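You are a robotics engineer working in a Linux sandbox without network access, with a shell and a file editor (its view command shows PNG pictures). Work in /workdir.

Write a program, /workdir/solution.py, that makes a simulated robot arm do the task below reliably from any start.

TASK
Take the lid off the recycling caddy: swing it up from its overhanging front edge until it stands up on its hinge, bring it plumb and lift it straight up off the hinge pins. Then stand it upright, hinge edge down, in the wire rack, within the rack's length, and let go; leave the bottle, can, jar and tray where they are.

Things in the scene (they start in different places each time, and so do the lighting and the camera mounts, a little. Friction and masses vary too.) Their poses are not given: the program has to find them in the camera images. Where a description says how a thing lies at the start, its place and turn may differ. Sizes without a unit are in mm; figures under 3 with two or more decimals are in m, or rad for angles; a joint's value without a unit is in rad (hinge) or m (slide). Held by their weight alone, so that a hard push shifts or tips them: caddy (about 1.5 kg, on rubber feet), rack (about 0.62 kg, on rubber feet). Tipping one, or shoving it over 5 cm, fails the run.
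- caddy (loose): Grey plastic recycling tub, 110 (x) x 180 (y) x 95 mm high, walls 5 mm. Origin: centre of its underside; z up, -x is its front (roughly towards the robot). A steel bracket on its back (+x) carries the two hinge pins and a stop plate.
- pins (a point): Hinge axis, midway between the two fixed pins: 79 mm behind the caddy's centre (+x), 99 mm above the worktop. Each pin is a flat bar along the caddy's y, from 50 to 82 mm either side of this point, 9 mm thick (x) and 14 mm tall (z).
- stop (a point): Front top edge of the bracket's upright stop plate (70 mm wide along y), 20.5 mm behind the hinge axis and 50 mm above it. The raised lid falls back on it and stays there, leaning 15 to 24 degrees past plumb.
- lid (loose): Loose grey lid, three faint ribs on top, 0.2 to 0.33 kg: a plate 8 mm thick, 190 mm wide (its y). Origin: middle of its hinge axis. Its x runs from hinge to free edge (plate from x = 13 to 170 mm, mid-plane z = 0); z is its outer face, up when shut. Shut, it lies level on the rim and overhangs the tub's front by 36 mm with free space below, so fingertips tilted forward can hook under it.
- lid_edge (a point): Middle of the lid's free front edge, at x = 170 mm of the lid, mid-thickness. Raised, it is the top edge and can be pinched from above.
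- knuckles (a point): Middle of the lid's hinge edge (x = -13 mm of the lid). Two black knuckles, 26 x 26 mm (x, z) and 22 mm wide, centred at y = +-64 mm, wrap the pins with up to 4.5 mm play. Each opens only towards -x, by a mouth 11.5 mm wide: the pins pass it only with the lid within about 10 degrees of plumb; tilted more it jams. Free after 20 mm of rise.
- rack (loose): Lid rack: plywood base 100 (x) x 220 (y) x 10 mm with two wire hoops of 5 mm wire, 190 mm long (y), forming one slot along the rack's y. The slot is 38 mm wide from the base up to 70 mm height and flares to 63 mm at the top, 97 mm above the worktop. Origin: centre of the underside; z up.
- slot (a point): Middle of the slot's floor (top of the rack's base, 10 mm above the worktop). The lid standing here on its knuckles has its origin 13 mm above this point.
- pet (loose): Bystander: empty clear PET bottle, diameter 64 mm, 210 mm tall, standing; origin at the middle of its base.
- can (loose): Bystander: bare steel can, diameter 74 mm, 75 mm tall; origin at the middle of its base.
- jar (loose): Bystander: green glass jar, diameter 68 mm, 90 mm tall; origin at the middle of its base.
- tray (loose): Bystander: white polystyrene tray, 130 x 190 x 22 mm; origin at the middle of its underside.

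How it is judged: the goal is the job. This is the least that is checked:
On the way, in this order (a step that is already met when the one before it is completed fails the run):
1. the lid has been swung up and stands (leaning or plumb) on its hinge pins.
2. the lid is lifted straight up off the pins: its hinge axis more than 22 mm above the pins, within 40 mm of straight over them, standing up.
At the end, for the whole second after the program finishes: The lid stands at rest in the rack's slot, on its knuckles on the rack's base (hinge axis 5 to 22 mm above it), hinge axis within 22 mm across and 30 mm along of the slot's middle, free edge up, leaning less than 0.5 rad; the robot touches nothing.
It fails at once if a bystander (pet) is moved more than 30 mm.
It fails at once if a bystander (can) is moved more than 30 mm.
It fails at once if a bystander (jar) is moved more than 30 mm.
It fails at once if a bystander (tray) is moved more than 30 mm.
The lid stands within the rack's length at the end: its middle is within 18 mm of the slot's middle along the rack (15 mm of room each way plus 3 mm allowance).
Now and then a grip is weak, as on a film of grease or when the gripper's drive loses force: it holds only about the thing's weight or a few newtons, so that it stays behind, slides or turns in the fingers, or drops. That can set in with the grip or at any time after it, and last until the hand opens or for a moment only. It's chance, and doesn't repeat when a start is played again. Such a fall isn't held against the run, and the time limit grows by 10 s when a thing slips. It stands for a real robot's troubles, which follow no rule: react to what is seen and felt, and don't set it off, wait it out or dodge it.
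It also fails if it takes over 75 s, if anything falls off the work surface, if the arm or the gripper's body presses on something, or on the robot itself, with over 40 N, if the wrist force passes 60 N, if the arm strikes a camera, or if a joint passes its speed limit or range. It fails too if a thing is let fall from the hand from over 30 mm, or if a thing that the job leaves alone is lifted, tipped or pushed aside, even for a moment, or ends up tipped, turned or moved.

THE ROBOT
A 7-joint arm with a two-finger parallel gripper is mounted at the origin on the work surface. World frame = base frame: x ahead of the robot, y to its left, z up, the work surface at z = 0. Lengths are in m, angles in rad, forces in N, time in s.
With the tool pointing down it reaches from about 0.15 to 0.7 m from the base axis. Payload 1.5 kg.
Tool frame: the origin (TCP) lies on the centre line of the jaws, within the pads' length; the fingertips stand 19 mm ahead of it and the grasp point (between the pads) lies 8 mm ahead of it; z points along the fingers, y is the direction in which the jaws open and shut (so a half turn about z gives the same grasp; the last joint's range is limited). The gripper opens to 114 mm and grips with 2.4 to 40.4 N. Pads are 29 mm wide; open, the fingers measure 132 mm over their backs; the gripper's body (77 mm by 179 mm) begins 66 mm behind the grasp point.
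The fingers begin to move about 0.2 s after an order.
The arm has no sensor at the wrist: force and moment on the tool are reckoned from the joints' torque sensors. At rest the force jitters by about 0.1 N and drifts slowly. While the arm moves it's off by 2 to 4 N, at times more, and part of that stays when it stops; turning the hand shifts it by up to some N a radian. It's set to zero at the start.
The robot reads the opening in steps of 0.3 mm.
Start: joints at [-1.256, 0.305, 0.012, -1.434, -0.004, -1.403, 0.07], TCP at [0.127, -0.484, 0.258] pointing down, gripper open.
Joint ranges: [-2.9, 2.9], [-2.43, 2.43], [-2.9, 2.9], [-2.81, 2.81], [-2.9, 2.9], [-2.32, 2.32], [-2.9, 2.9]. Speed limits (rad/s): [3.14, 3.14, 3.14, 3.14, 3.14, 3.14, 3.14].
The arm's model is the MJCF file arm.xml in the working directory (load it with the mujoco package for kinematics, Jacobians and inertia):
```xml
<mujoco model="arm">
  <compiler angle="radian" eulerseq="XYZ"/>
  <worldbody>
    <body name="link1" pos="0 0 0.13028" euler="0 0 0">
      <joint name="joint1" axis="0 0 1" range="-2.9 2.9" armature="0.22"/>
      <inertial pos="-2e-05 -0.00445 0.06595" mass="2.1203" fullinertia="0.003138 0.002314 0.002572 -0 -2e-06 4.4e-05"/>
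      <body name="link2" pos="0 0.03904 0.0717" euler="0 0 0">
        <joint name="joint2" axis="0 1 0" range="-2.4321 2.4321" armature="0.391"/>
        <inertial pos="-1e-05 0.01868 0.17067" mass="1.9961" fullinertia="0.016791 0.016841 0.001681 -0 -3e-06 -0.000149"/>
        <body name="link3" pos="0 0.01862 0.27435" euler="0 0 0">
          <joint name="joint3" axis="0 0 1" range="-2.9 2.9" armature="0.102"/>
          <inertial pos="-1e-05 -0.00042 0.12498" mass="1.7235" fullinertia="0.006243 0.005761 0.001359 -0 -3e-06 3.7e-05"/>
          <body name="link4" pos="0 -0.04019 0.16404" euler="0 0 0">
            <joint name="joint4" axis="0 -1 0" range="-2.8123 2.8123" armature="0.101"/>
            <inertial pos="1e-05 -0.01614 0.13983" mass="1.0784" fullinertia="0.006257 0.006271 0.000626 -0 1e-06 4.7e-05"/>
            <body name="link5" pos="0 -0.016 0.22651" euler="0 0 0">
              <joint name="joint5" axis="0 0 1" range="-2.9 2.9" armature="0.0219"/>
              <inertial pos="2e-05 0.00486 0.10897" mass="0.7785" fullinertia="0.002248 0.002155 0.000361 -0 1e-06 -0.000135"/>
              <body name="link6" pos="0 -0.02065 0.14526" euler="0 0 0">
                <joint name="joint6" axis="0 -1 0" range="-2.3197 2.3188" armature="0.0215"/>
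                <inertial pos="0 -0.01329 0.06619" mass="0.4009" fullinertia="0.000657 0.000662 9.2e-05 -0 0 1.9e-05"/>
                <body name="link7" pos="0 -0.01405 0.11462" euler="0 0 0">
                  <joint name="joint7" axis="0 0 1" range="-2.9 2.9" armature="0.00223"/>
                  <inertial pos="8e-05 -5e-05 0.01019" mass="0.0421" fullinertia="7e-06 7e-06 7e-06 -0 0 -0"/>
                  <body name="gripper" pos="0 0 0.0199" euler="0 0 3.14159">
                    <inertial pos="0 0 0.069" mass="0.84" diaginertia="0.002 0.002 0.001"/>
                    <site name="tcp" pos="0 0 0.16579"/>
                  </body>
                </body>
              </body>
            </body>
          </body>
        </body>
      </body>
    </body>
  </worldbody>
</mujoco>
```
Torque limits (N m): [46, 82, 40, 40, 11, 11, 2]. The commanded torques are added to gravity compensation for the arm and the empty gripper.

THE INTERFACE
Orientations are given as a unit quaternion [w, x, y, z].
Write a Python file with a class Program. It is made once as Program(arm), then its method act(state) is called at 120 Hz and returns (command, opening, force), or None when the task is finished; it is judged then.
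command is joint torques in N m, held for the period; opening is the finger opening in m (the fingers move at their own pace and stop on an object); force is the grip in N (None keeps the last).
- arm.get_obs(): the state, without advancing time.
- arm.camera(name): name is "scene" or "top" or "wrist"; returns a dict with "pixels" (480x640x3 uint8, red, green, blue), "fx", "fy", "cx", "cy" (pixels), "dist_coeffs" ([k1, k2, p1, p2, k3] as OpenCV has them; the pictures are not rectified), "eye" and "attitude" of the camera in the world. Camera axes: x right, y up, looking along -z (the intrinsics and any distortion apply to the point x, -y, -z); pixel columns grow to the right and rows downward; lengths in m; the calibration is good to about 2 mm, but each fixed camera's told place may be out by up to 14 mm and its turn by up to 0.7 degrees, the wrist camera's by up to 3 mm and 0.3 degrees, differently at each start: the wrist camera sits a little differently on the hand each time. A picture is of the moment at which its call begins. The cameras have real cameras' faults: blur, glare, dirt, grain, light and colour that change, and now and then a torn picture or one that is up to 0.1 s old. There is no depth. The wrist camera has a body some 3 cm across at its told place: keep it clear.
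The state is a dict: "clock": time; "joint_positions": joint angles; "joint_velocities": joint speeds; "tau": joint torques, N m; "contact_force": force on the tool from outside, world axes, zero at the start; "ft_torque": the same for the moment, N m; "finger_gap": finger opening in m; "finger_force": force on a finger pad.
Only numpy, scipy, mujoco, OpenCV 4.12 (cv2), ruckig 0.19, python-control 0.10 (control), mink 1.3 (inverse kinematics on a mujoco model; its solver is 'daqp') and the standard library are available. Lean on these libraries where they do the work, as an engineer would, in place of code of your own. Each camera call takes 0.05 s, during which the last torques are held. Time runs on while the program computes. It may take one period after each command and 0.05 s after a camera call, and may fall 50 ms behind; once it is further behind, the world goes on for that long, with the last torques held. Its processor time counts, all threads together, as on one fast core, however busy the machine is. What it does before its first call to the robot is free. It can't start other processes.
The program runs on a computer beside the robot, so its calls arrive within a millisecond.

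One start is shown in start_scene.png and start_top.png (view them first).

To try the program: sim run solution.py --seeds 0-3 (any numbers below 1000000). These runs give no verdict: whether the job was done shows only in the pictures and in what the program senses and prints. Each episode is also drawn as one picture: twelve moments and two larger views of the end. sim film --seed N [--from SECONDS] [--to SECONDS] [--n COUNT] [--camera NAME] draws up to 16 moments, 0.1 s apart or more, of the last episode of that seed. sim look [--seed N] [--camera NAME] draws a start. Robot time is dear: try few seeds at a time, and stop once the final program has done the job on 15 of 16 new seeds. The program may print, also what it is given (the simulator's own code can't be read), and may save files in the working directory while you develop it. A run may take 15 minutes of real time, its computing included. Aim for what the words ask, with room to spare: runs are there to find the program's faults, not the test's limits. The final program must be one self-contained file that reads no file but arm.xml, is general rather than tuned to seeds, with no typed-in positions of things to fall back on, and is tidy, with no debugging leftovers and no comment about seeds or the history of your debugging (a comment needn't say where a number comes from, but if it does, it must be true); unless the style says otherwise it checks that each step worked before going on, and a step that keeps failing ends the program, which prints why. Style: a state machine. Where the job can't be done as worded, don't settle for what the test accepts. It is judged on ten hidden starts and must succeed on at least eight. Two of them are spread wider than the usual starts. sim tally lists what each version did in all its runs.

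View /workdir/start_scene.png

View /workdir/start_top.png

```bash
cd /workdir; ls -la; sim --help; sim run --help; sim look --help; sim film --help; nproc; python -V
```

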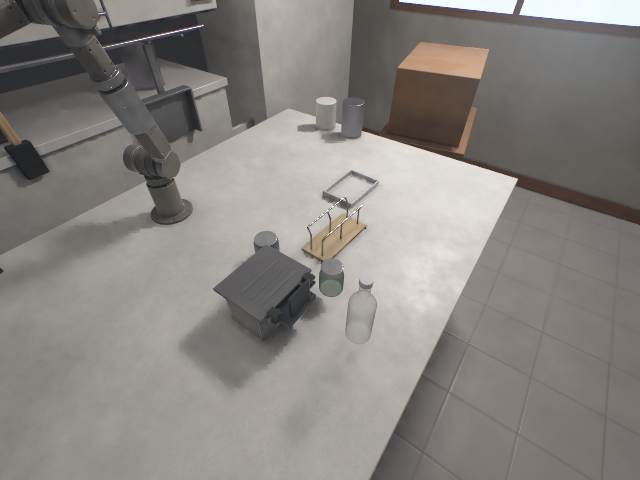

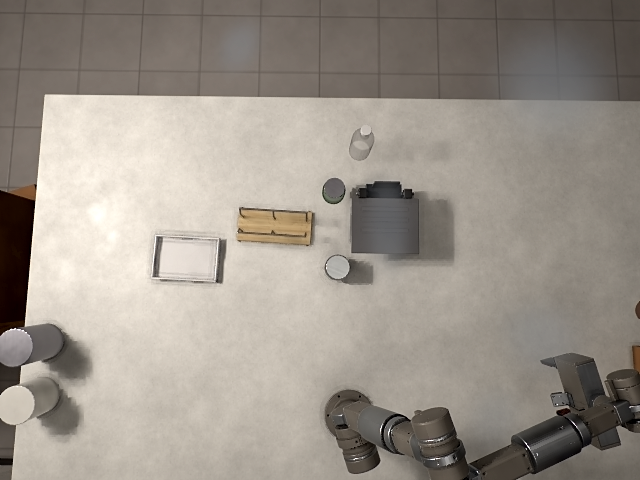

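```text
total 616
drwxr-xr-x  3 agent agent   4096 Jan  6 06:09 .
drwxr-xr-x 23 root  root    4096 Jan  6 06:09 ..
-rw-r--r--  1 agent agent   2403 Jan  1  1970 arm.xml
drwxr-xr-x  2 agent agent   4096 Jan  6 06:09 pics
-rw-r--r--  1 agent agent 273574 Jan  1  1970 start_scene.png
-rw-r--r--  1 agent agent 336867 Jan  1  1970 start_top.png
usage: sim [-h] {run,look,film,tally} ...

positional arguments:
  {run,look,film,tally}

options:
  -h, --help            show this help message and exit
usage: sim run [-h] [--seeds SEEDS] [--film] program

positional arguments:
  program

options:
  -h, --help     show this help message and exit
  --seeds SEEDS
  --film
usage: sim look [-h] [--seed SEED] [--camera CAMERA]

options:
  -h, --help       show this help message and exit
  --seed SEED
  --camera CAMERA
usage: sim film [-h] [--seed SEED] [--from START] [--to STOP] [--n N]
                [--camera CAMERA]

options:
  -h, --help       show this help message and exit
  --seed SEED
  --from START
  --to STOP
  --n N
  --camera CAMERA
4
Python 3.13.15
```

```bash
cd /workdir; for s in 0 1 2 3 4 5 6 7 8 9 10 11; do sim look --seed $s --camera top; done; sim look --seed 1 --camera wrist; sim look --seed 1; ls pics; sim tally
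```

```text
picture: /workdir/pics/look_1.png
picture: /workdir/pics/look_2.png
picture: /workdir/pics/look_3.png
picture: /workdir/pics/look_4.png
picture: /workdir/pics/look_5.png
picture: /workdir/pics/look_6.png
picture: /workdir/pics/look_7.png
picture: /workdir/pics/look_8.png
picture: /workdir/pics/look_9.png
picture: /workdir/pics/look_10.png
picture: /workdir/pics/look_11.png
picture: /workdir/pics/look_12.png
picture: /workdir/pics/look_13.png
picture: /workdir/pics/look_14.png
look_1.png
look_10.png
look_11.png
look_12.png
look_13.png
look_14.png
look_2.png
look_3.png
look_4.png
look_5.png
look_6.png
look_7.png
look_8.png
look_9.png
no runs yet
```

```bash
cd /workdir; python -c "
import cv2,numpy as np
im=[cv2.imread(f'pics/look_{i}.png') for i in range(1,15)]
print([i.shape for i in im])
cv2.imwrite('/tmp/m.png',np.vstack([np.hstack(im[i*3:i*3+3]) for i in range(4)]))
cv2.imwrite('/tmp/m2.png',np.hstack(im[12:]))
"
```

View /tmp/m.png

View /tmp/m2.png

```text
[(480, 640, 3), (480, 640, 3), (480, 640, 3), (480, 640, 3), (480, 640, 3), (480, 640, 3), (480, 640, 3), (480, 640, 3), (480, 640, 3), (480, 640, 3), (480, 640, 3), (480, 640, 3), (480, 640, 3), (480, 640, 3)]
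```

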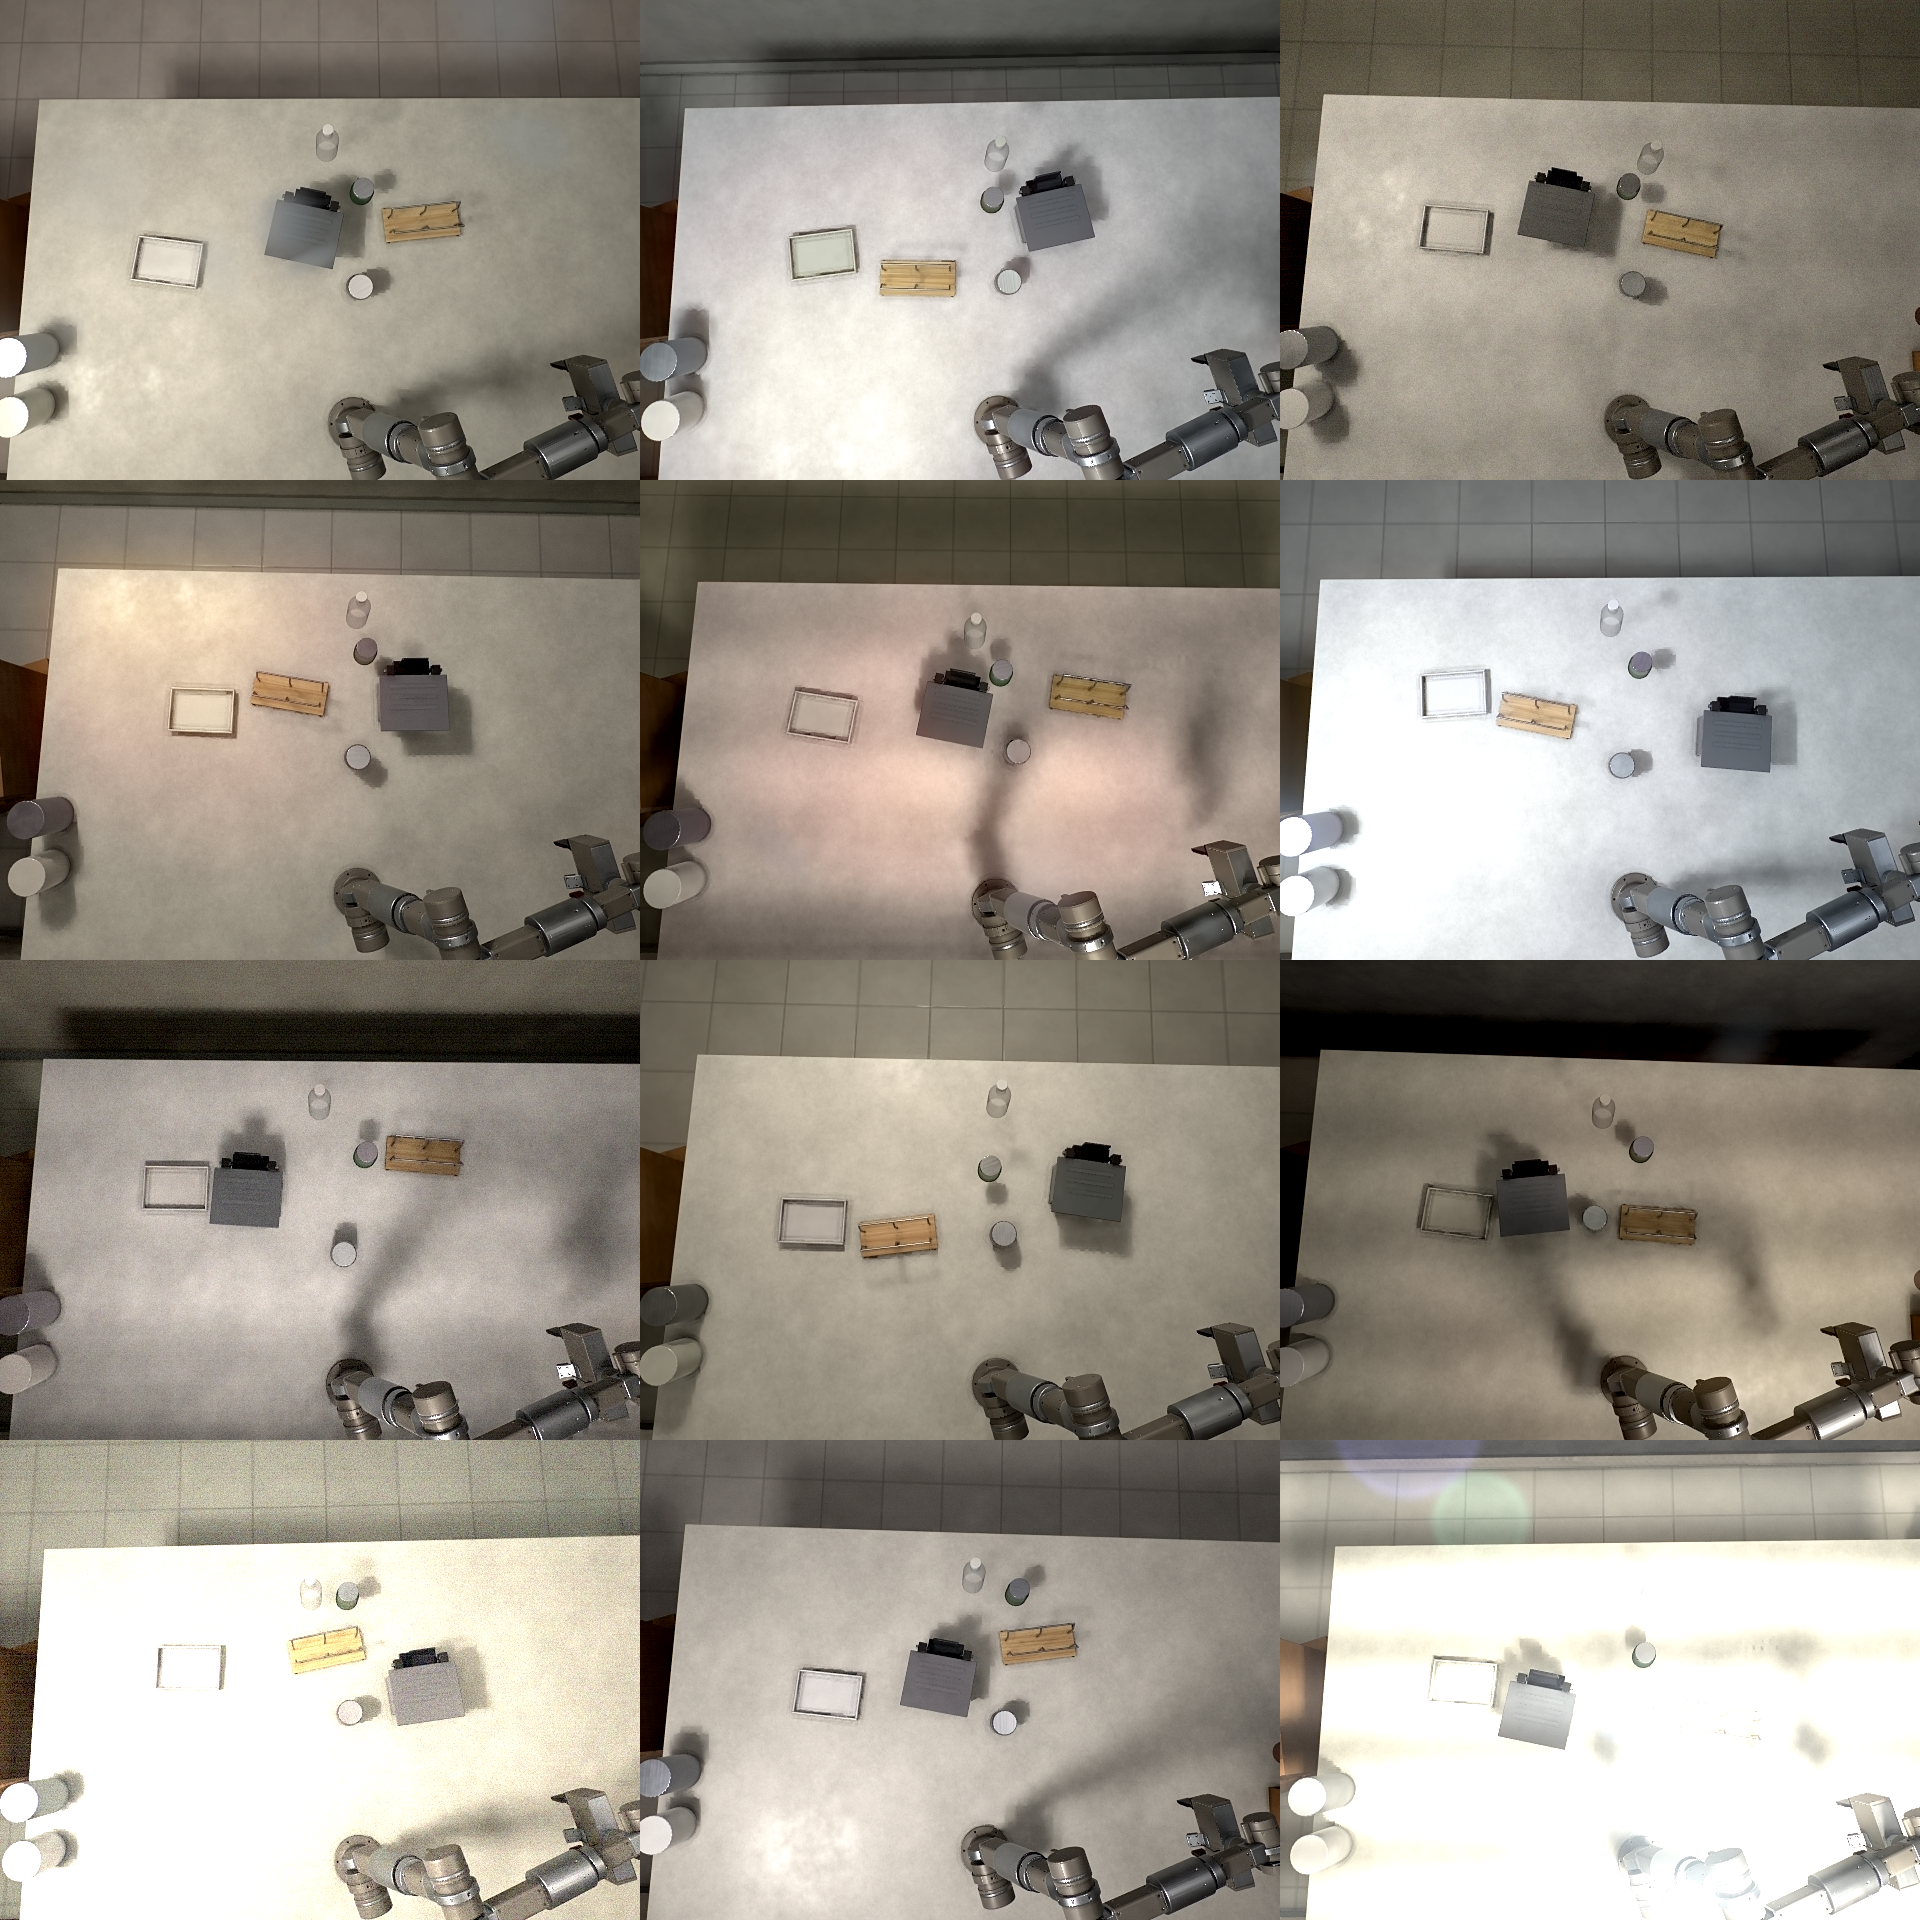

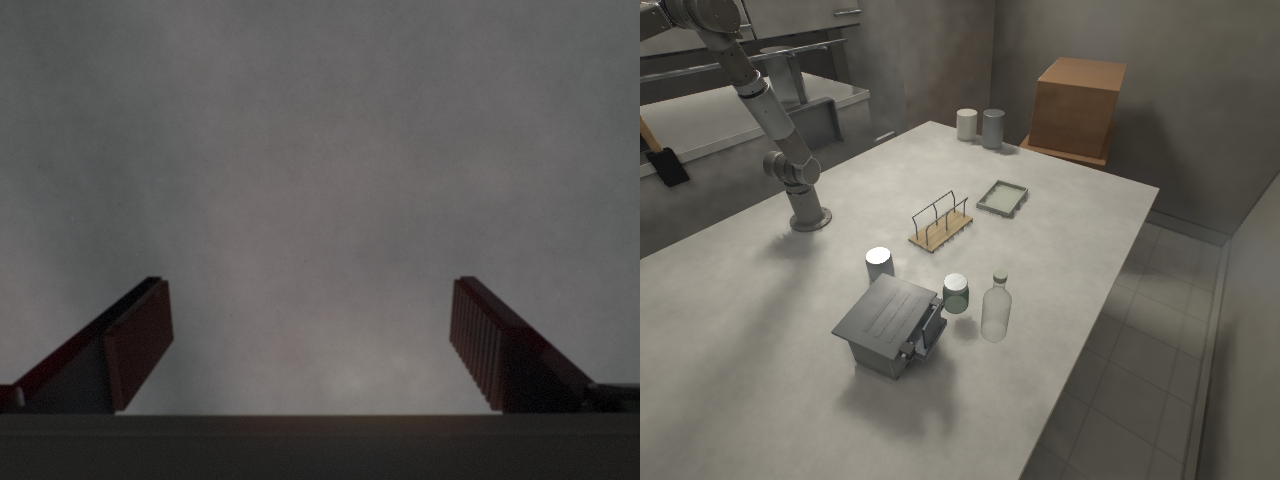

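```bash
cd /workdir; cat > /tmp/k.py <<'E'
import mujoco,numpy as np
np.set_printoptions(precision=3,suppress=True)
m=mujoco.MjModel.from_xml_path('arm.xml');d=mujoco.MjData(m)
d.qpos[:]=[-1.256, 0.305, 0.012, -1.434, -0.004, -1.403, 0.07]
mujoco.mj_forward(m,d);print(d.site_xpos,d.site_xmat.reshape(3,3));print(d.xpos)
M=np.zeros((7,7));mujoco.mj_fullM(m,M,d.qM) if hasattr(d,'qM') else mujoco.mj_fullM(m,d,M);print(M,mujoco.__version__)
E
python /tmp/k.py
cat > probe0.py <<'E'
import numpy as np,pickle
class Program:
    def __init__(s,arm): s.arm=arm;s.n=0
    def act(s,st):
        print(st)
        for c in ('top','scene','wrist'):
            r=s.arm.camera(c);print(c,{k:v for k,v in r.items() if k!='pixels'})
        return None
E
sim run probe0.py --seeds 11
```

```text
[[ 0.127 -0.484  0.257]] [[ 0.254 -0.967 -0.   ]
 [-0.967 -0.254  0.   ]
 [-0.     0.    -1.   ]]
[[ 0.     0.     0.   ]
 [ 0.     0.     0.13 ]
 [ 0.037  0.012  0.202]
 [ 0.08  -0.06   0.464]
 [ 0.058 -0.12   0.62 ]
 [ 0.114 -0.337  0.582]
 [ 0.14  -0.479  0.558]
 [ 0.127 -0.484  0.443]
 [ 0.127 -0.484  0.423]]
seed 11: ran (1.45 s)
  peaks (forces smoothed over 0.04 s; joint_speed as a share of its limit): {'wrist_N': 1.61, 'joint_speed': 0.05}
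  printed:
    {'clock': 0.0, 'joint_positions': array([-1.25384406e+00,  3.09277319e-01,  1.46395216e-02, -1.43864910e+00,
            1.80920797e-04, -1.39996655e+00,  6.99142328e-02]), 'joint_velocities': array([-6.88310866e-04, -6.57032034e-04, -1.08941651e-04, -1.86460638e-04,
            8.38729840e-05, -3.44221042e-04, -6.08246487e-04]), 'tau': array([ 2.92152199e-03, -1.53218101e+01, -7.13081463e-01,  8.29334348e+00,
           -4.20688165e-01, -6.08131566e-02,  1.58528671e-02]), 'contact_force': array([0., 0., 0.]), 'ft_torque': array([ 0.00094715, -0.00710889, -0.00485064]), 'finger_force': 0.0, 'finger_gap': 0.11436500000000001}
    top {'fx': 493.37, 'fy': 493.37, 'cx': 316.42, 'cy': 217.2, 'dist_coeffs': array([0., 0., 0., 0., 0.]), 'eye': array([0.34605868, 0.10631698, 1.47429821]), 'attitude': array([-0.70332159, -0.05667333,  0.0483445 ,  0.70695805])}
    scene {'fx': 329.51111111111106, 'fy': 329.51111111111106, 'cx': 319.5, 'cy': 239.5, 'dist_coeffs': array([-0.0091,  0.0116,  0.    ,  0.    ,  0.    ]), 'eye': array([ 0.94586147, -0.40847285,  0.72497039]), 'attitude': array([0.86802667, 0.37214389, 0.13156055, 0.30121496])}
    wrist {'fx': 432.4, 'fy': 432.2, 'cx': 320.5, 'cy': 239.9, 'dist_coeffs': array([-0.028 ,  0.0185,  0.    ,  0.    ,  0.    ]), 'eye': array([ 0.1473095 , -0.55210997,  0.39773227]), 'attitude': array([-0.1299047 ,  0.01431664, -0.1273565 ,  0.9832091 ])}
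1 run
Traceback (most recent call last):
  File "/tmp/k.py", line 6, in <module>
    M=np.zeros((7,7));mujoco.mj_fullM(m,M,d.qM) if hasattr(d,'qM') else mujoco.mj_fullM(m,d,M);print(M,mujoco.__version__)
                      ~~~~~~~~~~~~~~~^^^^^^^^^^
TypeError: mj_fullM(): incompatible function arguments. The following argument types are supported:
    1. (m: mujoco._structs.MjModel, d: mujoco._structs.MjData, dst: typing.Annotated[numpy.typing.NDArray[numpy.float64], "[m, n]", "flags.writeable", "flags.c_contiguous"]) -> None

Invoked with: <mujoco._structs.MjModel object at 0x7f05c3a62830>, array([[0., 0., 0., 0., 0., 0., 0.],
       [0., 0., 0., 0., 0., 0., 0.],
       [0., 0., 0., 0., 0., 0., 0.],
       [0., 0., 0., 0., 0., 0., 0.],
       [0., 0., 0., 0., 0., 0., 0.],
       [0., 0., 0., 0., 0., 0., 0.],
       [0., 0., 0., 0., 0., 0., 0.]]), array([ 0.846,  1.648, -0.053,  0.458,  0.083,  0.44 ,  0.46 ,  0.009,
       -0.329,  0.008,  0.063, -0.017,  0.086,  0.018,  0.099,  0.061,
       -0.001,  0.052,  0.018,  0.032,  0.007,  0.003, -0.   ,  0.   ,
        0.   , -0.001, -0.   , -0.001])
```

```bash
cd /workdir; mkdir -p dev/looks; time (for s in $(seq 0 47); do for c in top scene; do p=$(sim look --seed $s --camera $c | sed 's/picture: //'); mv $p dev/looks/${c}_$s.png; done; done); python -c "
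import cv2,numpy as np
im=[cv2.imread(f'dev/looks/top_{i}.png')[90:350,120:520] for i in range(12,48)]
cv2.imwrite('/tmp/m.png',np.vstack([np.hstack(im[i*5:i*5+5]) for i in range(7)]))
im=[cv2.resize(cv2.imread(f'dev/looks/scene_{i}.png')[140:420,130:450],None,fx=2,fy=2,interpolation=cv2.INTER_CUBIC) for i in (0,3,5,8,9,11)]
cv2.imwrite('/tmp/m2.png',np.vstack([np.hstack(im[i*3:i*3+3]) for i in range(2)]))
"
```

View /tmp/m.png

View /tmp/m2.png

```text

real	2m39.201s
user	0m4.326s
sys	0m1.681s
```

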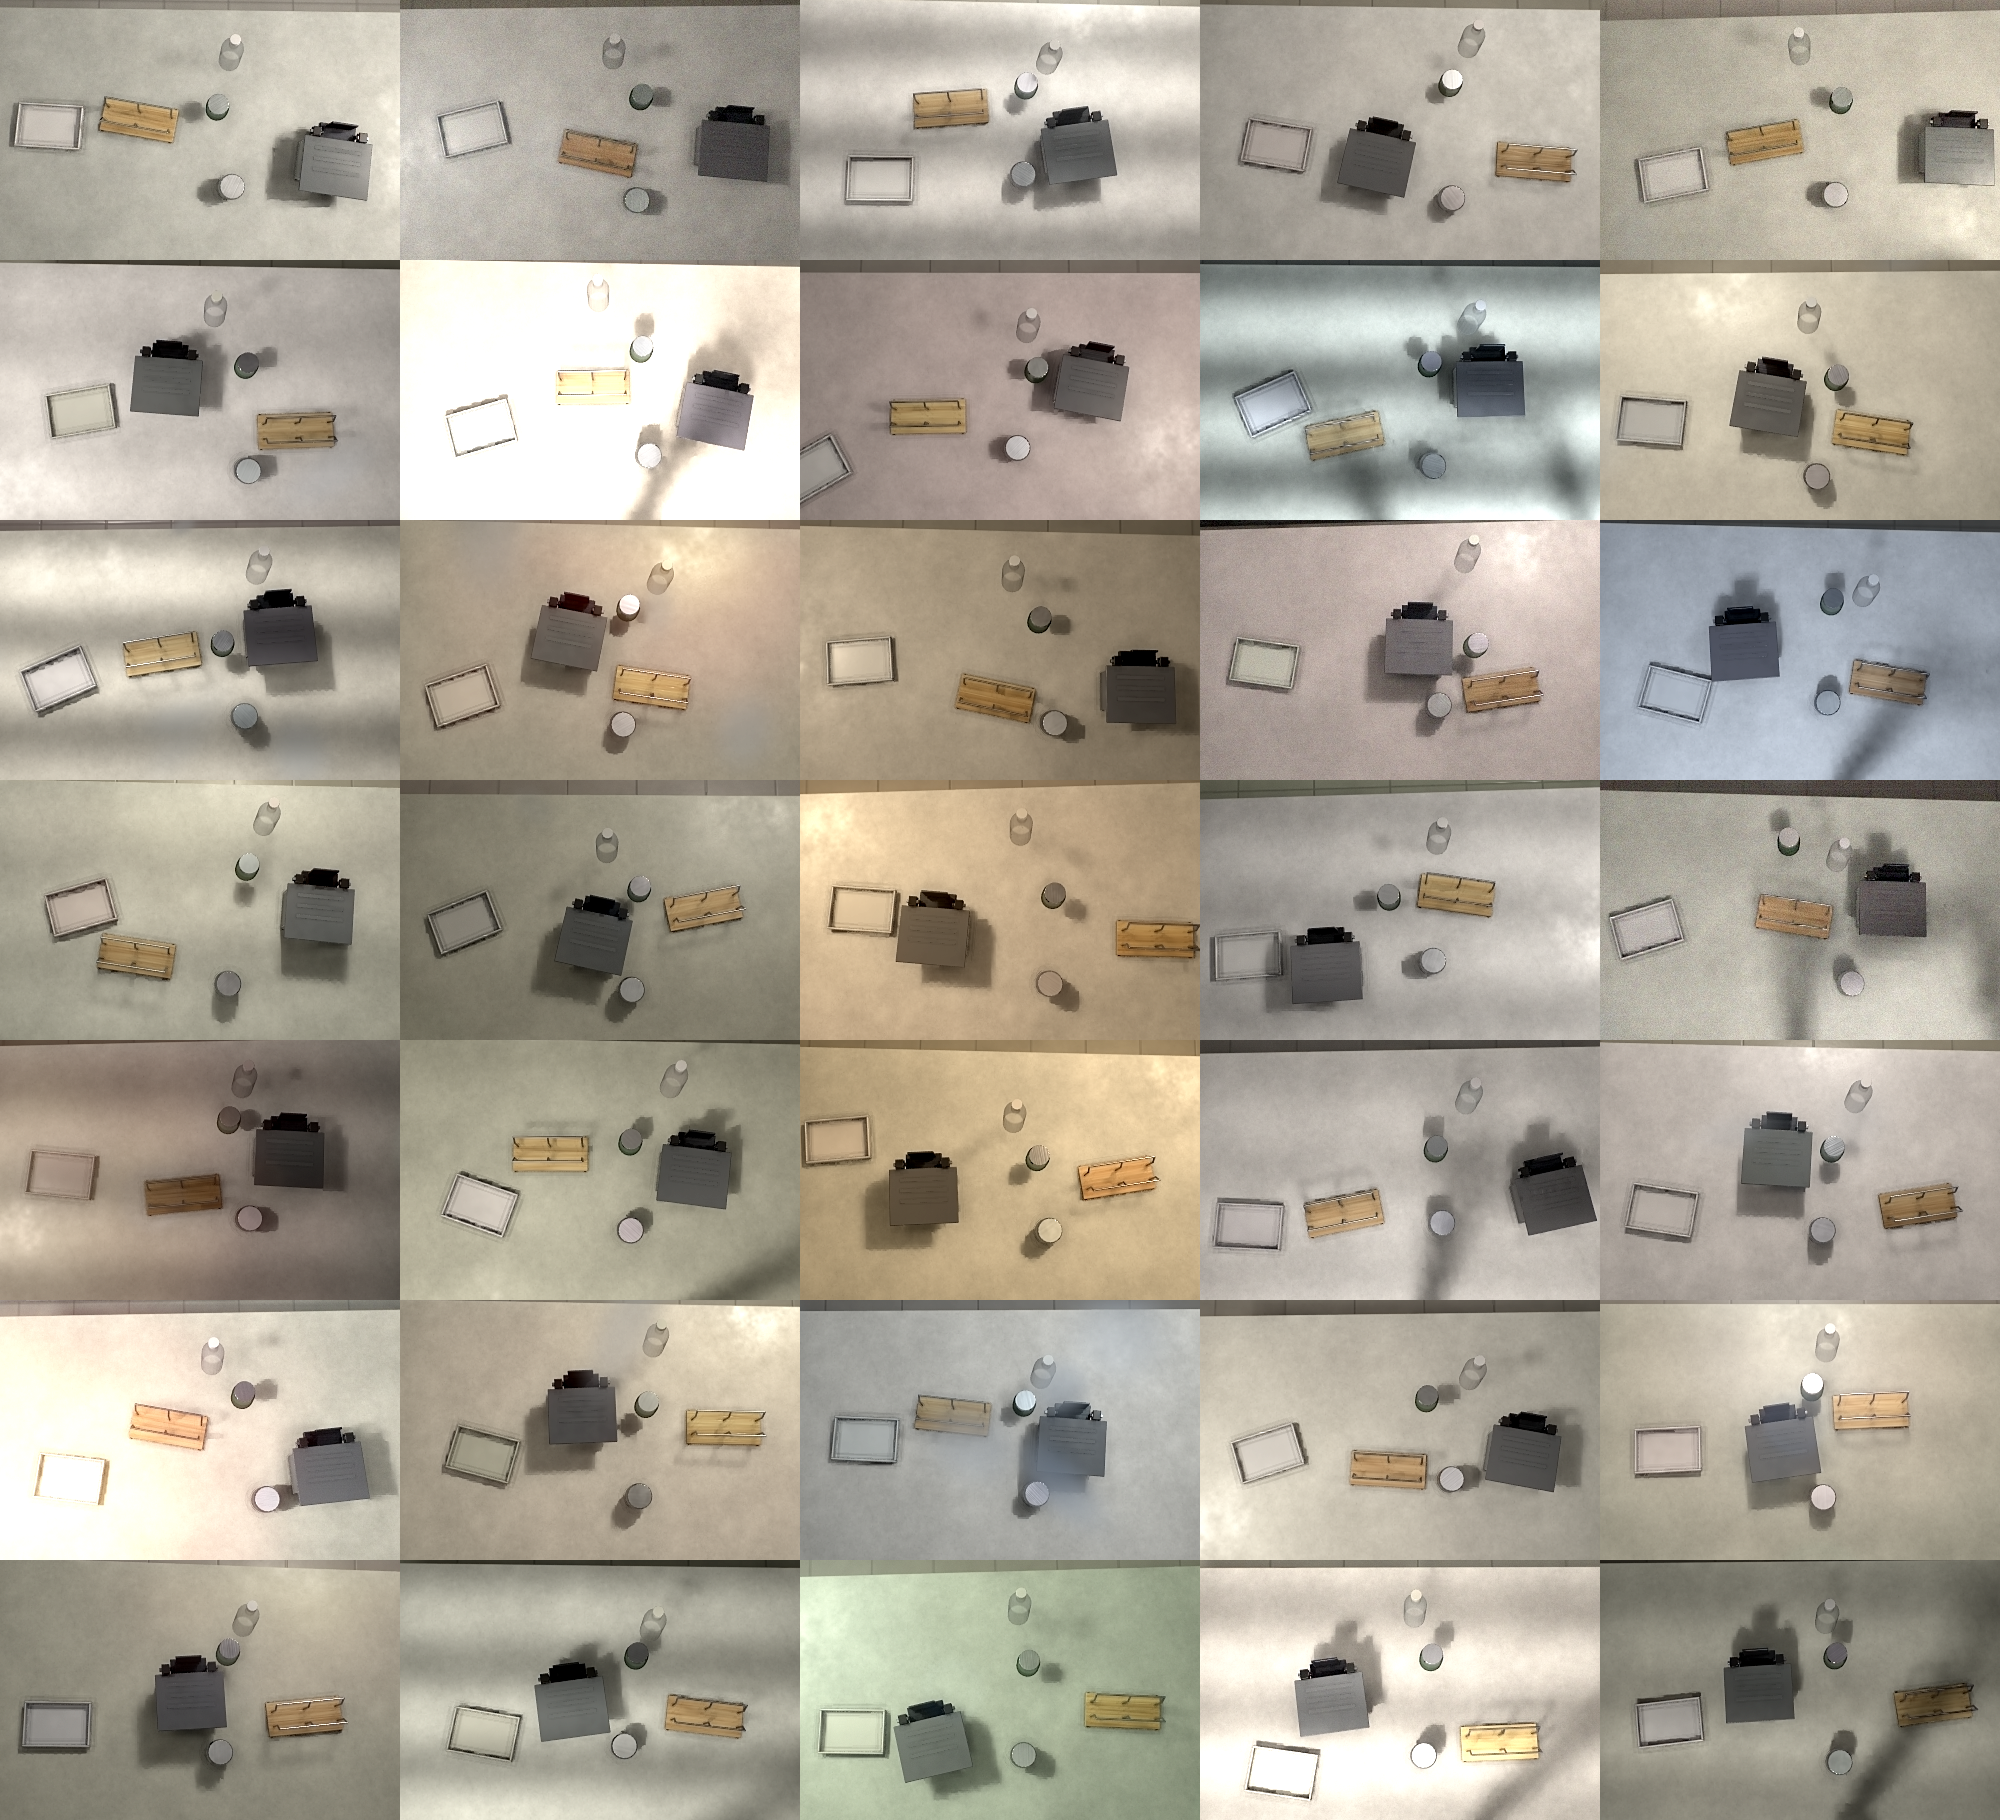

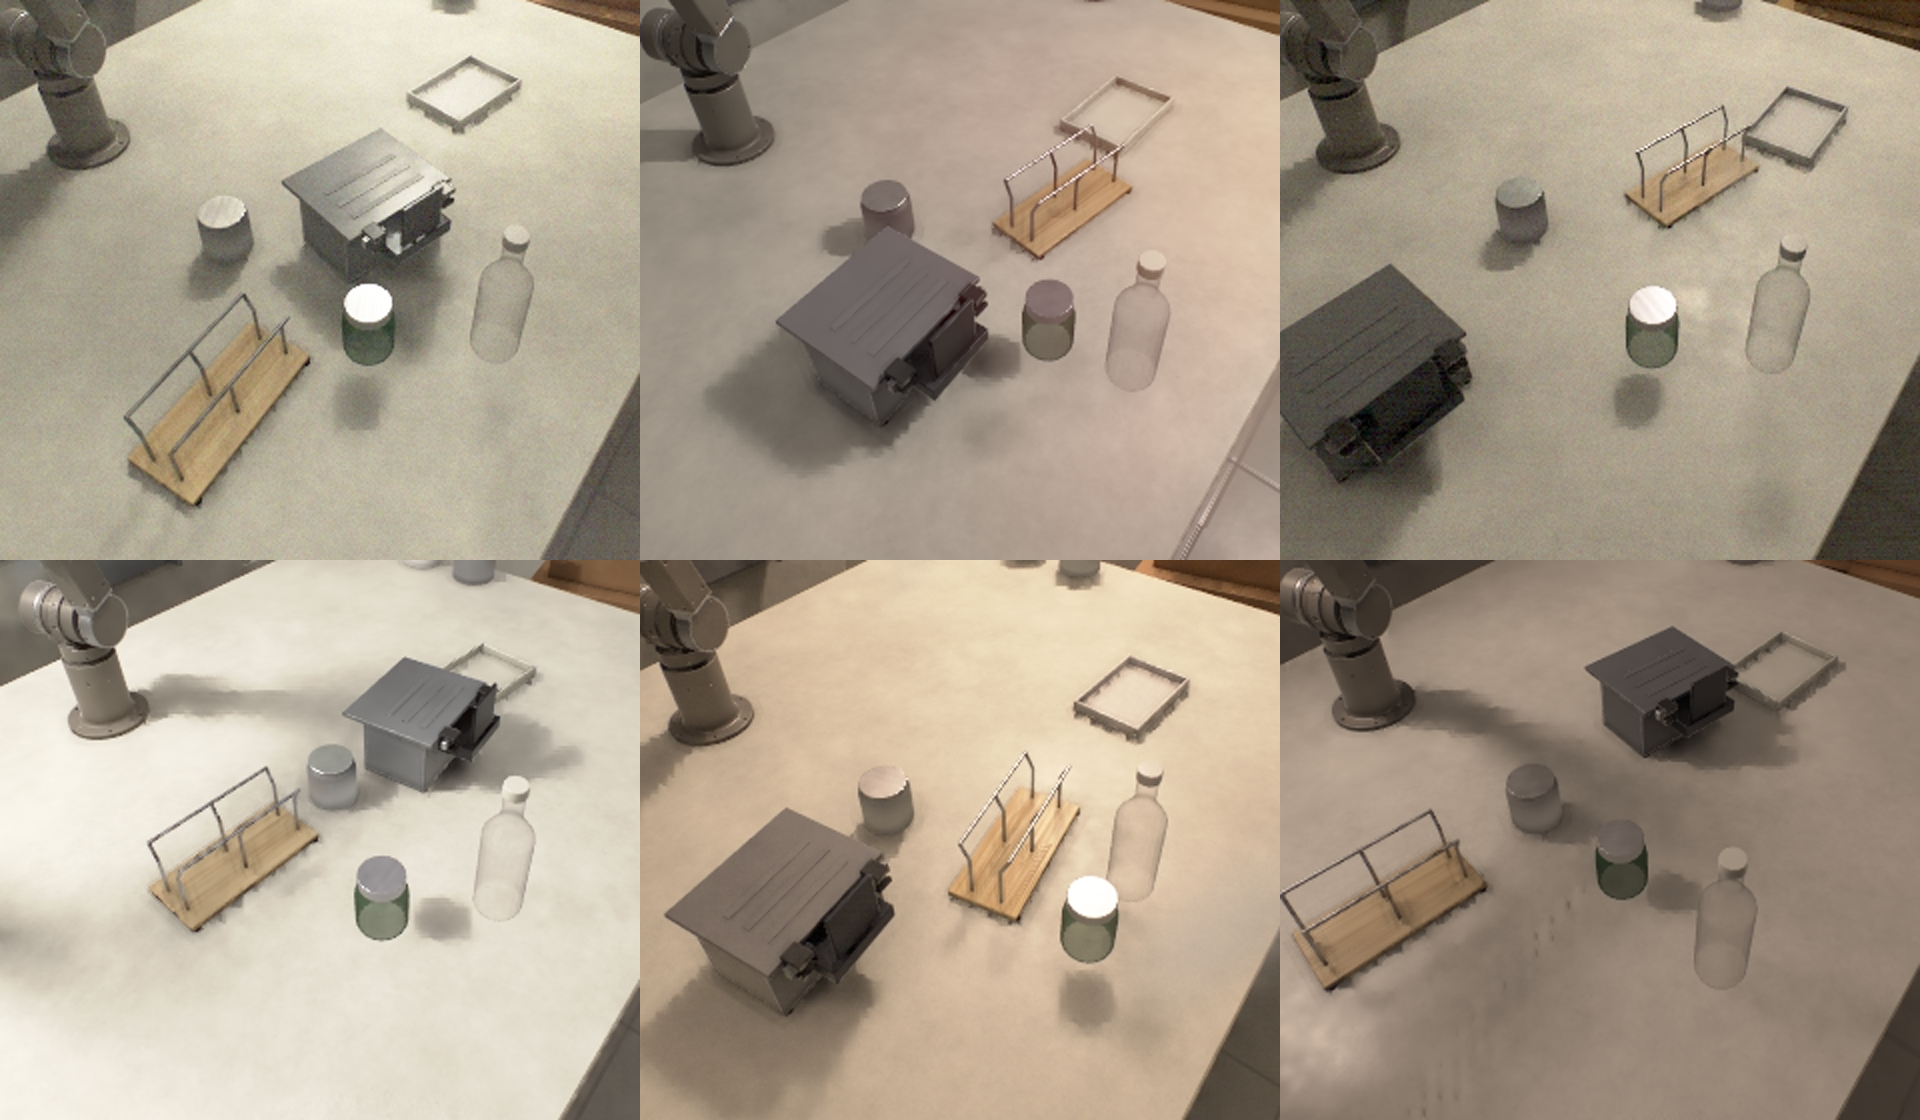

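```bash
cd /workdir; cat > dev/coarse.py <<'E'
import cv2,numpy as np
from scipy.spatial.transform import Rotation
LID_BACK,LID_FRONT,LID_HALF_WIDTH,LID_HALF_THICK=0.013,0.170,0.095,0.004
PIN_HEIGHT=0.099
RACK_HALF=(0.05,0.11);RACK_FLOOR=0.010
def rot_z(a):
    c,s=np.cos(a),np.sin(a);return np.array([[c,-s,0],[s,c,0],[0,0,1.]])
class View:
    """One picture with the camera that took it."""
    def __init__(self, shot):
        self.rgb = shot["pixels"]
        self.focal = np.array([shot["fx"], shot["fy"]])
        self.centre = np.array([shot["cx"], shot["cy"]])
        self.k1, self.k2 = shot["dist_coeffs"][:2]
        self.eye = np.array(shot["eye"])
        self.axes = Rotation.from_quat(np.roll(shot["attitude"], -1)).as_matrix() * [1, -1, -1]
    def project(self, points):
        p=(points-self.eye)@self.axes
        xy=p[...,:2]/np.maximum(p[...,2:],1e-3)
        r2=np.minimum((xy**2).sum(-1,keepdims=True),3.0)
        return xy*(1+self.k1*r2+self.k2*r2*r2)*self.focal+self.centre
def darkness(rgb):
    return -np.log(rgb.astype(np.float32).mean(2)+12)
def woodiness(rgb):
    f=np.log(rgb.astype(np.float32)+12)
    return 0.6*f[...,0]+0.4*f[...,1]-f[...,2]
CELL=0.004
def search(view,feature,half,height,contrast,back_sign):
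    axis=np.arange(-150,151)*CELL
    mid=np.array([0.5,0.0])
    X,Y=np.meshgrid(axis+mid[0],axis+mid[1],indexing='ij')
    uv=view.project(np.stack([X,Y,np.full_like(X,height)],-1)).astype(np.float32)
    flat=cv2.remap(cv2.GaussianBlur(feature(view.rgb),(0,0),0.8),uv,None,cv2.INTER_LINEAR,borderMode=cv2.BORDER_REPLICATE)
    a,b=(int(round(h/CELL)) for h in half)
    best=(-9,None)
    rad=np.hypot(X,Y)
    area=((rad>0.25)&(rad<0.85)&(X>0.2)).astype(np.uint8)
    for yaw in np.radians(np.arange(-36,37,3)):
        turn=cv2.getRotationMatrix2D((150,150),-np.degrees(yaw),1)
        img=cv2.warpAffine(flat,turn,flat.shape,borderMode=cv2.BORDER_REPLICATE)
        gx=np.tanh((np.roll(img,-1,0)-np.roll(img,1,0))/contrast)
        gy=np.tanh((np.roll(img,-1,1)-np.roll(img,1,1))/contrast)
        gx,gy=cv2.blur(gx,(2*b-1,1)),cv2.blur(gy,(1,2*a-1))
        sides=np.stack([np.roll(gx,a,0),-back_sign*np.roll(gx,-a,0),np.roll(gy,b,1),-np.roll(gy,-b,1)])
        if back_sign<0: sides[1]=np.abs(sides[1])
        score=(sides.mean(0)+sides.min(0))/2*cv2.warpAffine(area,turn,flat.shape,flags=cv2.INTER_NEAREST)
        i,j=np.unravel_index(score.argmax(),score.shape)
        if score[i,j]>best[0]: best=(score[i,j],np.r_[mid+rot_z(yaw)[:2,:2]@[axis[i],axis[j]],yaw])
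    return best
if __name__=='__main__':
    import time
    cams=dict(top={'fx': 493.37, 'fy': 493.37, 'cx': 316.42, 'cy': 217.2, 'dist_coeffs': [0,0], 'eye': [0.34605868, 0.10631698, 1.47429821], 'attitude': [-0.70332159, -0.05667333,  0.0483445 ,  0.70695805]},
    scene={'fx': 329.5, 'fy': 329.5, 'cx': 319.5, 'cy': 239.5, 'dist_coeffs': [-0.0091,  0.0116], 'eye': [ 0.94586147, -0.40847285,  0.72497039], 'attitude': [0.86802667, 0.37214389, 0.13156055, 0.30121496]})
    np.set_printoptions(precision=3,suppress=True)
    for s in range(48):
        o=[]
        for nm in 'lid','rack':
          for c in cams:
            v=View(dict(cams[c],pixels=cv2.imread(f'dev/looks/{c}_{s}.png')[...,::-1]))
            t=time.time()
            r=search(v,darkness,(.0785,.095),.103,.15,-1) if nm=='lid' else search(v,woodiness,RACK_HALF,.01,.12,1)
            o.append('%.2f %-22s'%(r[0],r[1]))
        print(s,*o,'%.2f'%(time.time()-t))
E
python dev/coarse.py
```

```text
0 0.47 [ 0.504  0.152 -0.262] 0.39 [ 0.489  0.392 -0.262] 0.80 [ 0.55  -0.19   0.052] 0.76 [ 0.55  -0.212  0.105] 0.12
1 0.76 [ 0.55  -0.157  0.209] 0.46 [ 0.442  0.107 -0.052] 0.74 [0.388 0.236 0.   ]    0.44 [ 0.398  0.186 -0.052] 0.10
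2 0.69 [ 0.562  0.232 -0.209] 0.43 [ 0.538  0.217 -0.209] 0.82 [ 0.515 -0.128 -0.262] 0.83 [ 0.513 -0.148 -0.157] 0.10
3 0.47 [ 0.519  0.44  -0.052] 0.44 [ 0.511 -0.136  0.052] 0.76 [ 0.577  0.203 -0.157] 0.74 [ 0.538  0.213 -0.105] 0.10
4 0.80 [ 0.504  0.129 -0.157] 0.61 [ 0.519  0.086 -0.262] 0.81 [ 0.567 -0.27  -0.157] 0.67 [ 0.59  -0.291 -0.105] 0.09
5 0.79 [ 0.428 -0.266 -0.105] 0.84 [ 0.413 -0.292 -0.052] 0.69 [ 0.511  0.302 -0.157] 0.41 [ 0.495  0.246 -0.262] 0.10
6 0.90 [ 0.497  0.318 -0.105] 0.49 [ 0.495  0.254 -0.105] 0.84 [ 0.631 -0.195 -0.157] 0.63 [ 0.648 -0.224 -0.052] 0.09
7 0.72 [ 0.514 -0.247 -0.105] 0.66 [ 0.536 -0.236  0.   ] 0.85 [0.388 0.298 0.105]    0.69 [0.371 0.279 0.209]    0.09
8 0.60 [ 0.453  0.512 -0.105] 0.50 [0.503 0.241 0.052]    0.73 [ 0.414 -0.055 -0.105] 0.46 [ 0.456 -0.098 -0.157] 0.09
9 0.44 [ 0.452 -0.186  0.157] 0.63 [ 0.444 -0.232  0.157] 0.77 [0.583 0.091 0.209]    0.60 [0.586 0.039 0.209]    0.09
10 0.58 [ 0.478  0.168 -0.209] 0.45 [ 0.42   0.123 -0.209] 0.82 [ 0.607 -0.123  0.052] 0.65 [ 0.578 -0.155  0.209] 0.09
11 0.73 [ 0.394  0.288 -0.209] 0.76 [ 0.425 -0.258 -0.209] 0.13 [0.598 0.084 0.262]    0.62 [ 0.388 -0.249 -0.157] 0.09
12 0.43 [ 0.426 -0.176 -0.209] 0.57 [ 0.438 -0.283 -0.105] 0.82 [ 0.588  0.3   -0.209] 0.61 [ 0.58   0.251 -0.157] 0.09
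13 0.81 [ 0.483 -0.261 -0.157] 0.55 [ 0.485 -0.273 -0.262] 0.76 [ 0.488  0.117 -0.209] 0.57 [ 0.499  0.087 -0.262] 0.10
14 0.45 [0.412 0.456 0.   ]    0.40 [ 0.451 -0.15   0.105] 0.70 [0.624 0.264 0.   ]    0.68 [0.571 0.214 0.157]    0.09
15 0.60 [ 0.449  0.183 -0.209] 0.56 [ 0.5   -0.31  -0.105] 0.84 [ 0.458 -0.281 -0.105] 0.76 [ 0.456 -0.302 -0.052] 0.09
16 0.45 [0.419 0.478 0.209]    0.50 [ 0.481 -0.333  0.052] 0.85 [0.522 0.222 0.157]    0.66 [0.526 0.194 0.157]    0.09
17 0.74 [ 0.554  0.204 -0.105] 0.47 [ 0.554  0.186 -0.157] 0.72 [ 0.436 -0.168  0.   ] 0.61 [ 0.449 -0.171  0.052] 0.09
18 0.76 [ 0.473 -0.203 -0.209] 0.46 [ 0.548 -0.237 -0.262] 0.75 [0.56  0.136 0.   ]    0.68 [0.548 0.128 0.   ]    0.09
19 0.34 [ 0.547 -0.133 -0.262] 0.57 [ 0.551 -0.183 -0.209] 0.80 [0.479 0.327 0.052]    0.47 [0.496 0.256 0.   ]    0.09
20 0.67 [ 0.548 -0.14   0.   ] 0.52 [ 0.542 -0.182  0.052] 0.59 [0.413 0.276 0.209]    0.65 [0.393 0.201 0.314]    0.09
21 0.47 [ 0.435  0.176 -0.157] 0.41 [ 0.498  0.142 -0.157] 0.87 [ 0.428 -0.098 -0.157] 0.48 [ 0.448 -0.145 -0.052] 0.09
22 0.73 [ 0.58  -0.112  0.105] 0.52 [ 0.58 -0.12  0.  ]    0.72 [0.541 0.225 0.157]    0.62 [0.545 0.21  0.209]    0.09
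23 0.48 [0.416 0.508 0.367]    0.56 [ 0.583  0.166 -0.314] 0.75 [ 0.442 -0.035 -0.157] 0.56 [ 0.458 -0.065 -0.209] 0.09
24 0.72 [ 0.413 -0.276 -0.052] 0.69 [ 0.417 -0.288 -0.052] 0.86 [ 0.408  0.126 -0.209] 0.64 [ 0.41   0.099 -0.157] 0.09
25 0.45 [ 0.509  0.493 -0.157] 0.42 [ 0.456 -0.223  0.052] 0.69 [ 0.427 -0.185  0.105] 0.69 [ 0.408 -0.195  0.105] 0.10
26 0.81 [0.54  0.272 0.   ]    0.51 [0.539 0.246 0.052]    0.79 [ 0.457 -0.146 -0.209] 0.69 [ 0.471 -0.158 -0.105] 0.09
27 0.52 [ 0.517 -0.213 -0.052] 0.63 [ 0.52  -0.23  -0.157] 0.63 [ 0.411  0.306 -0.157] 0.67 [ 0.422  0.276 -0.157] 0.09
28 0.52 [ 0.451  0.134 -0.314] 0.48 [ 0.486  0.087 -0.262] 0.74 [ 0.557 -0.192  0.209] 0.70 [ 0.606 -0.227  0.209] 0.09
29 0.51 [ 0.55   0.498 -0.052] 0.46 [ 0.504 -0.333 -0.157] 0.69 [ 0.466 -0.351 -0.052] 0.64 [ 0.463 -0.323 -0.052] 0.09
30 0.53 [0.367 0.321 0.052]    0.46 [0.42  0.244 0.   ]    0.81 [ 0.601 -0.052 -0.157] 0.63 [ 0.627 -0.093 -0.157] 0.09
31 0.54 [ 0.548 -0.147 -0.052] 0.57 [ 0.584 -0.172  0.   ] 0.82 [ 0.537  0.132 -0.157] 0.75 [ 0.563  0.098 -0.105] 0.10
32 0.82 [ 0.572 -0.14   0.   ] 0.53 [ 0.54  -0.15  -0.052] 0.87 [0.487 0.164 0.105]    0.81 [0.445 0.139 0.105]    0.09
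33 0.52 [ 0.521 -0.152 -0.209] 0.34 [ 0.636 -0.239 -0.052] 0.75 [0.604 0.26  0.   ]    0.70 [0.572 0.232 0.052]    0.09
34 0.58 [0.471 0.327 0.052]    0.48 [0.431 0.27  0.105]    0.81 [ 0.528 -0.23   0.157] 0.80 [ 0.552 -0.272  0.262] 0.13
35 0.82 [ 0.457 -0.316  0.209] 0.53 [ 0.467 -0.337  0.105] 0.76 [0.421 0.278 0.209]    0.67 [0.44  0.224 0.209]    0.11
36 0.62 [ 0.575  0.177 -0.105] 0.47 [ 0.604  0.106 -0.105] 0.68 [ 0.447 -0.231  0.157] 0.74 [ 0.474 -0.296  0.157] 0.12
37 0.66 [ 0.422 -0.25   0.105] 0.47 [ 0.44  -0.256  0.   ] 0.60 [ 0.565  0.208 -0.157] 0.48 [ 0.598  0.171 -0.209] 0.11
38 0.67 [0.584 0.164 0.   ]    0.46 [0.572 0.164 0.052]    0.72 [ 0.562 -0.252 -0.105] 0.65 [ 0.569 -0.249  0.052] 0.11
39 0.49 [ 0.522  0.504 -0.052] 0.48 [ 0.524 -0.136 -0.209] 0.56 [ 0.599  0.255 -0.105] 0.44 [ 0.612  0.193 -0.157] 0.10
40 0.78 [ 0.464 -0.229 -0.209] 0.83 [ 0.451 -0.231 -0.209] 0.81 [ 0.44   0.147 -0.052] 0.54 [ 0.449  0.138 -0.157] 0.09
41 0.43 [0.487 0.16  0.157]    0.51 [0.483 0.127 0.105]    0.59 [ 0.612 -0.1    0.   ] 0.76 [ 0.606 -0.115  0.052] 0.10
42 0.54 [0.452 0.508 0.   ]    0.36 [0.47  0.097 0.105]    0.76 [ 0.47  -0.194  0.052] 0.56 [ 0.459 -0.23   0.209] 0.10
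43 0.46 [ 0.42   0.434 -0.209] 0.39 [ 0.536 -0.233 -0.157] 0.81 [ 0.477 -0.199 -0.157] 0.54 [ 0.493 -0.222 -0.157] 0.10
44 0.39 [0.381 0.289 0.105]    0.42 [ 0.53  -0.272 -0.157] 0.88 [ 0.491 -0.252 -0.052] 0.77 [ 0.488 -0.268 -0.105] 0.09
45 0.44 [ 0.337  0.431 -0.157] 0.51 [0.512 0.256 0.   ]    0.64 [ 0.412 -0.172  0.   ] 0.48 [ 0.402 -0.197  0.052] 0.10
46 0.68 [0.536 0.224 0.   ]    0.55 [0.5   0.204 0.   ]    0.75 [ 0.508 -0.282  0.157] 0.56 [ 0.476 -0.304  0.105] 0.09
47 0.46 [ 0.483  0.148 -0.157] 0.51 [ 0.554  0.156 -0.209] 0.69 [ 0.648 -0.09   0.157] 0.76 [ 0.647 -0.116  0.209] 0.09
```

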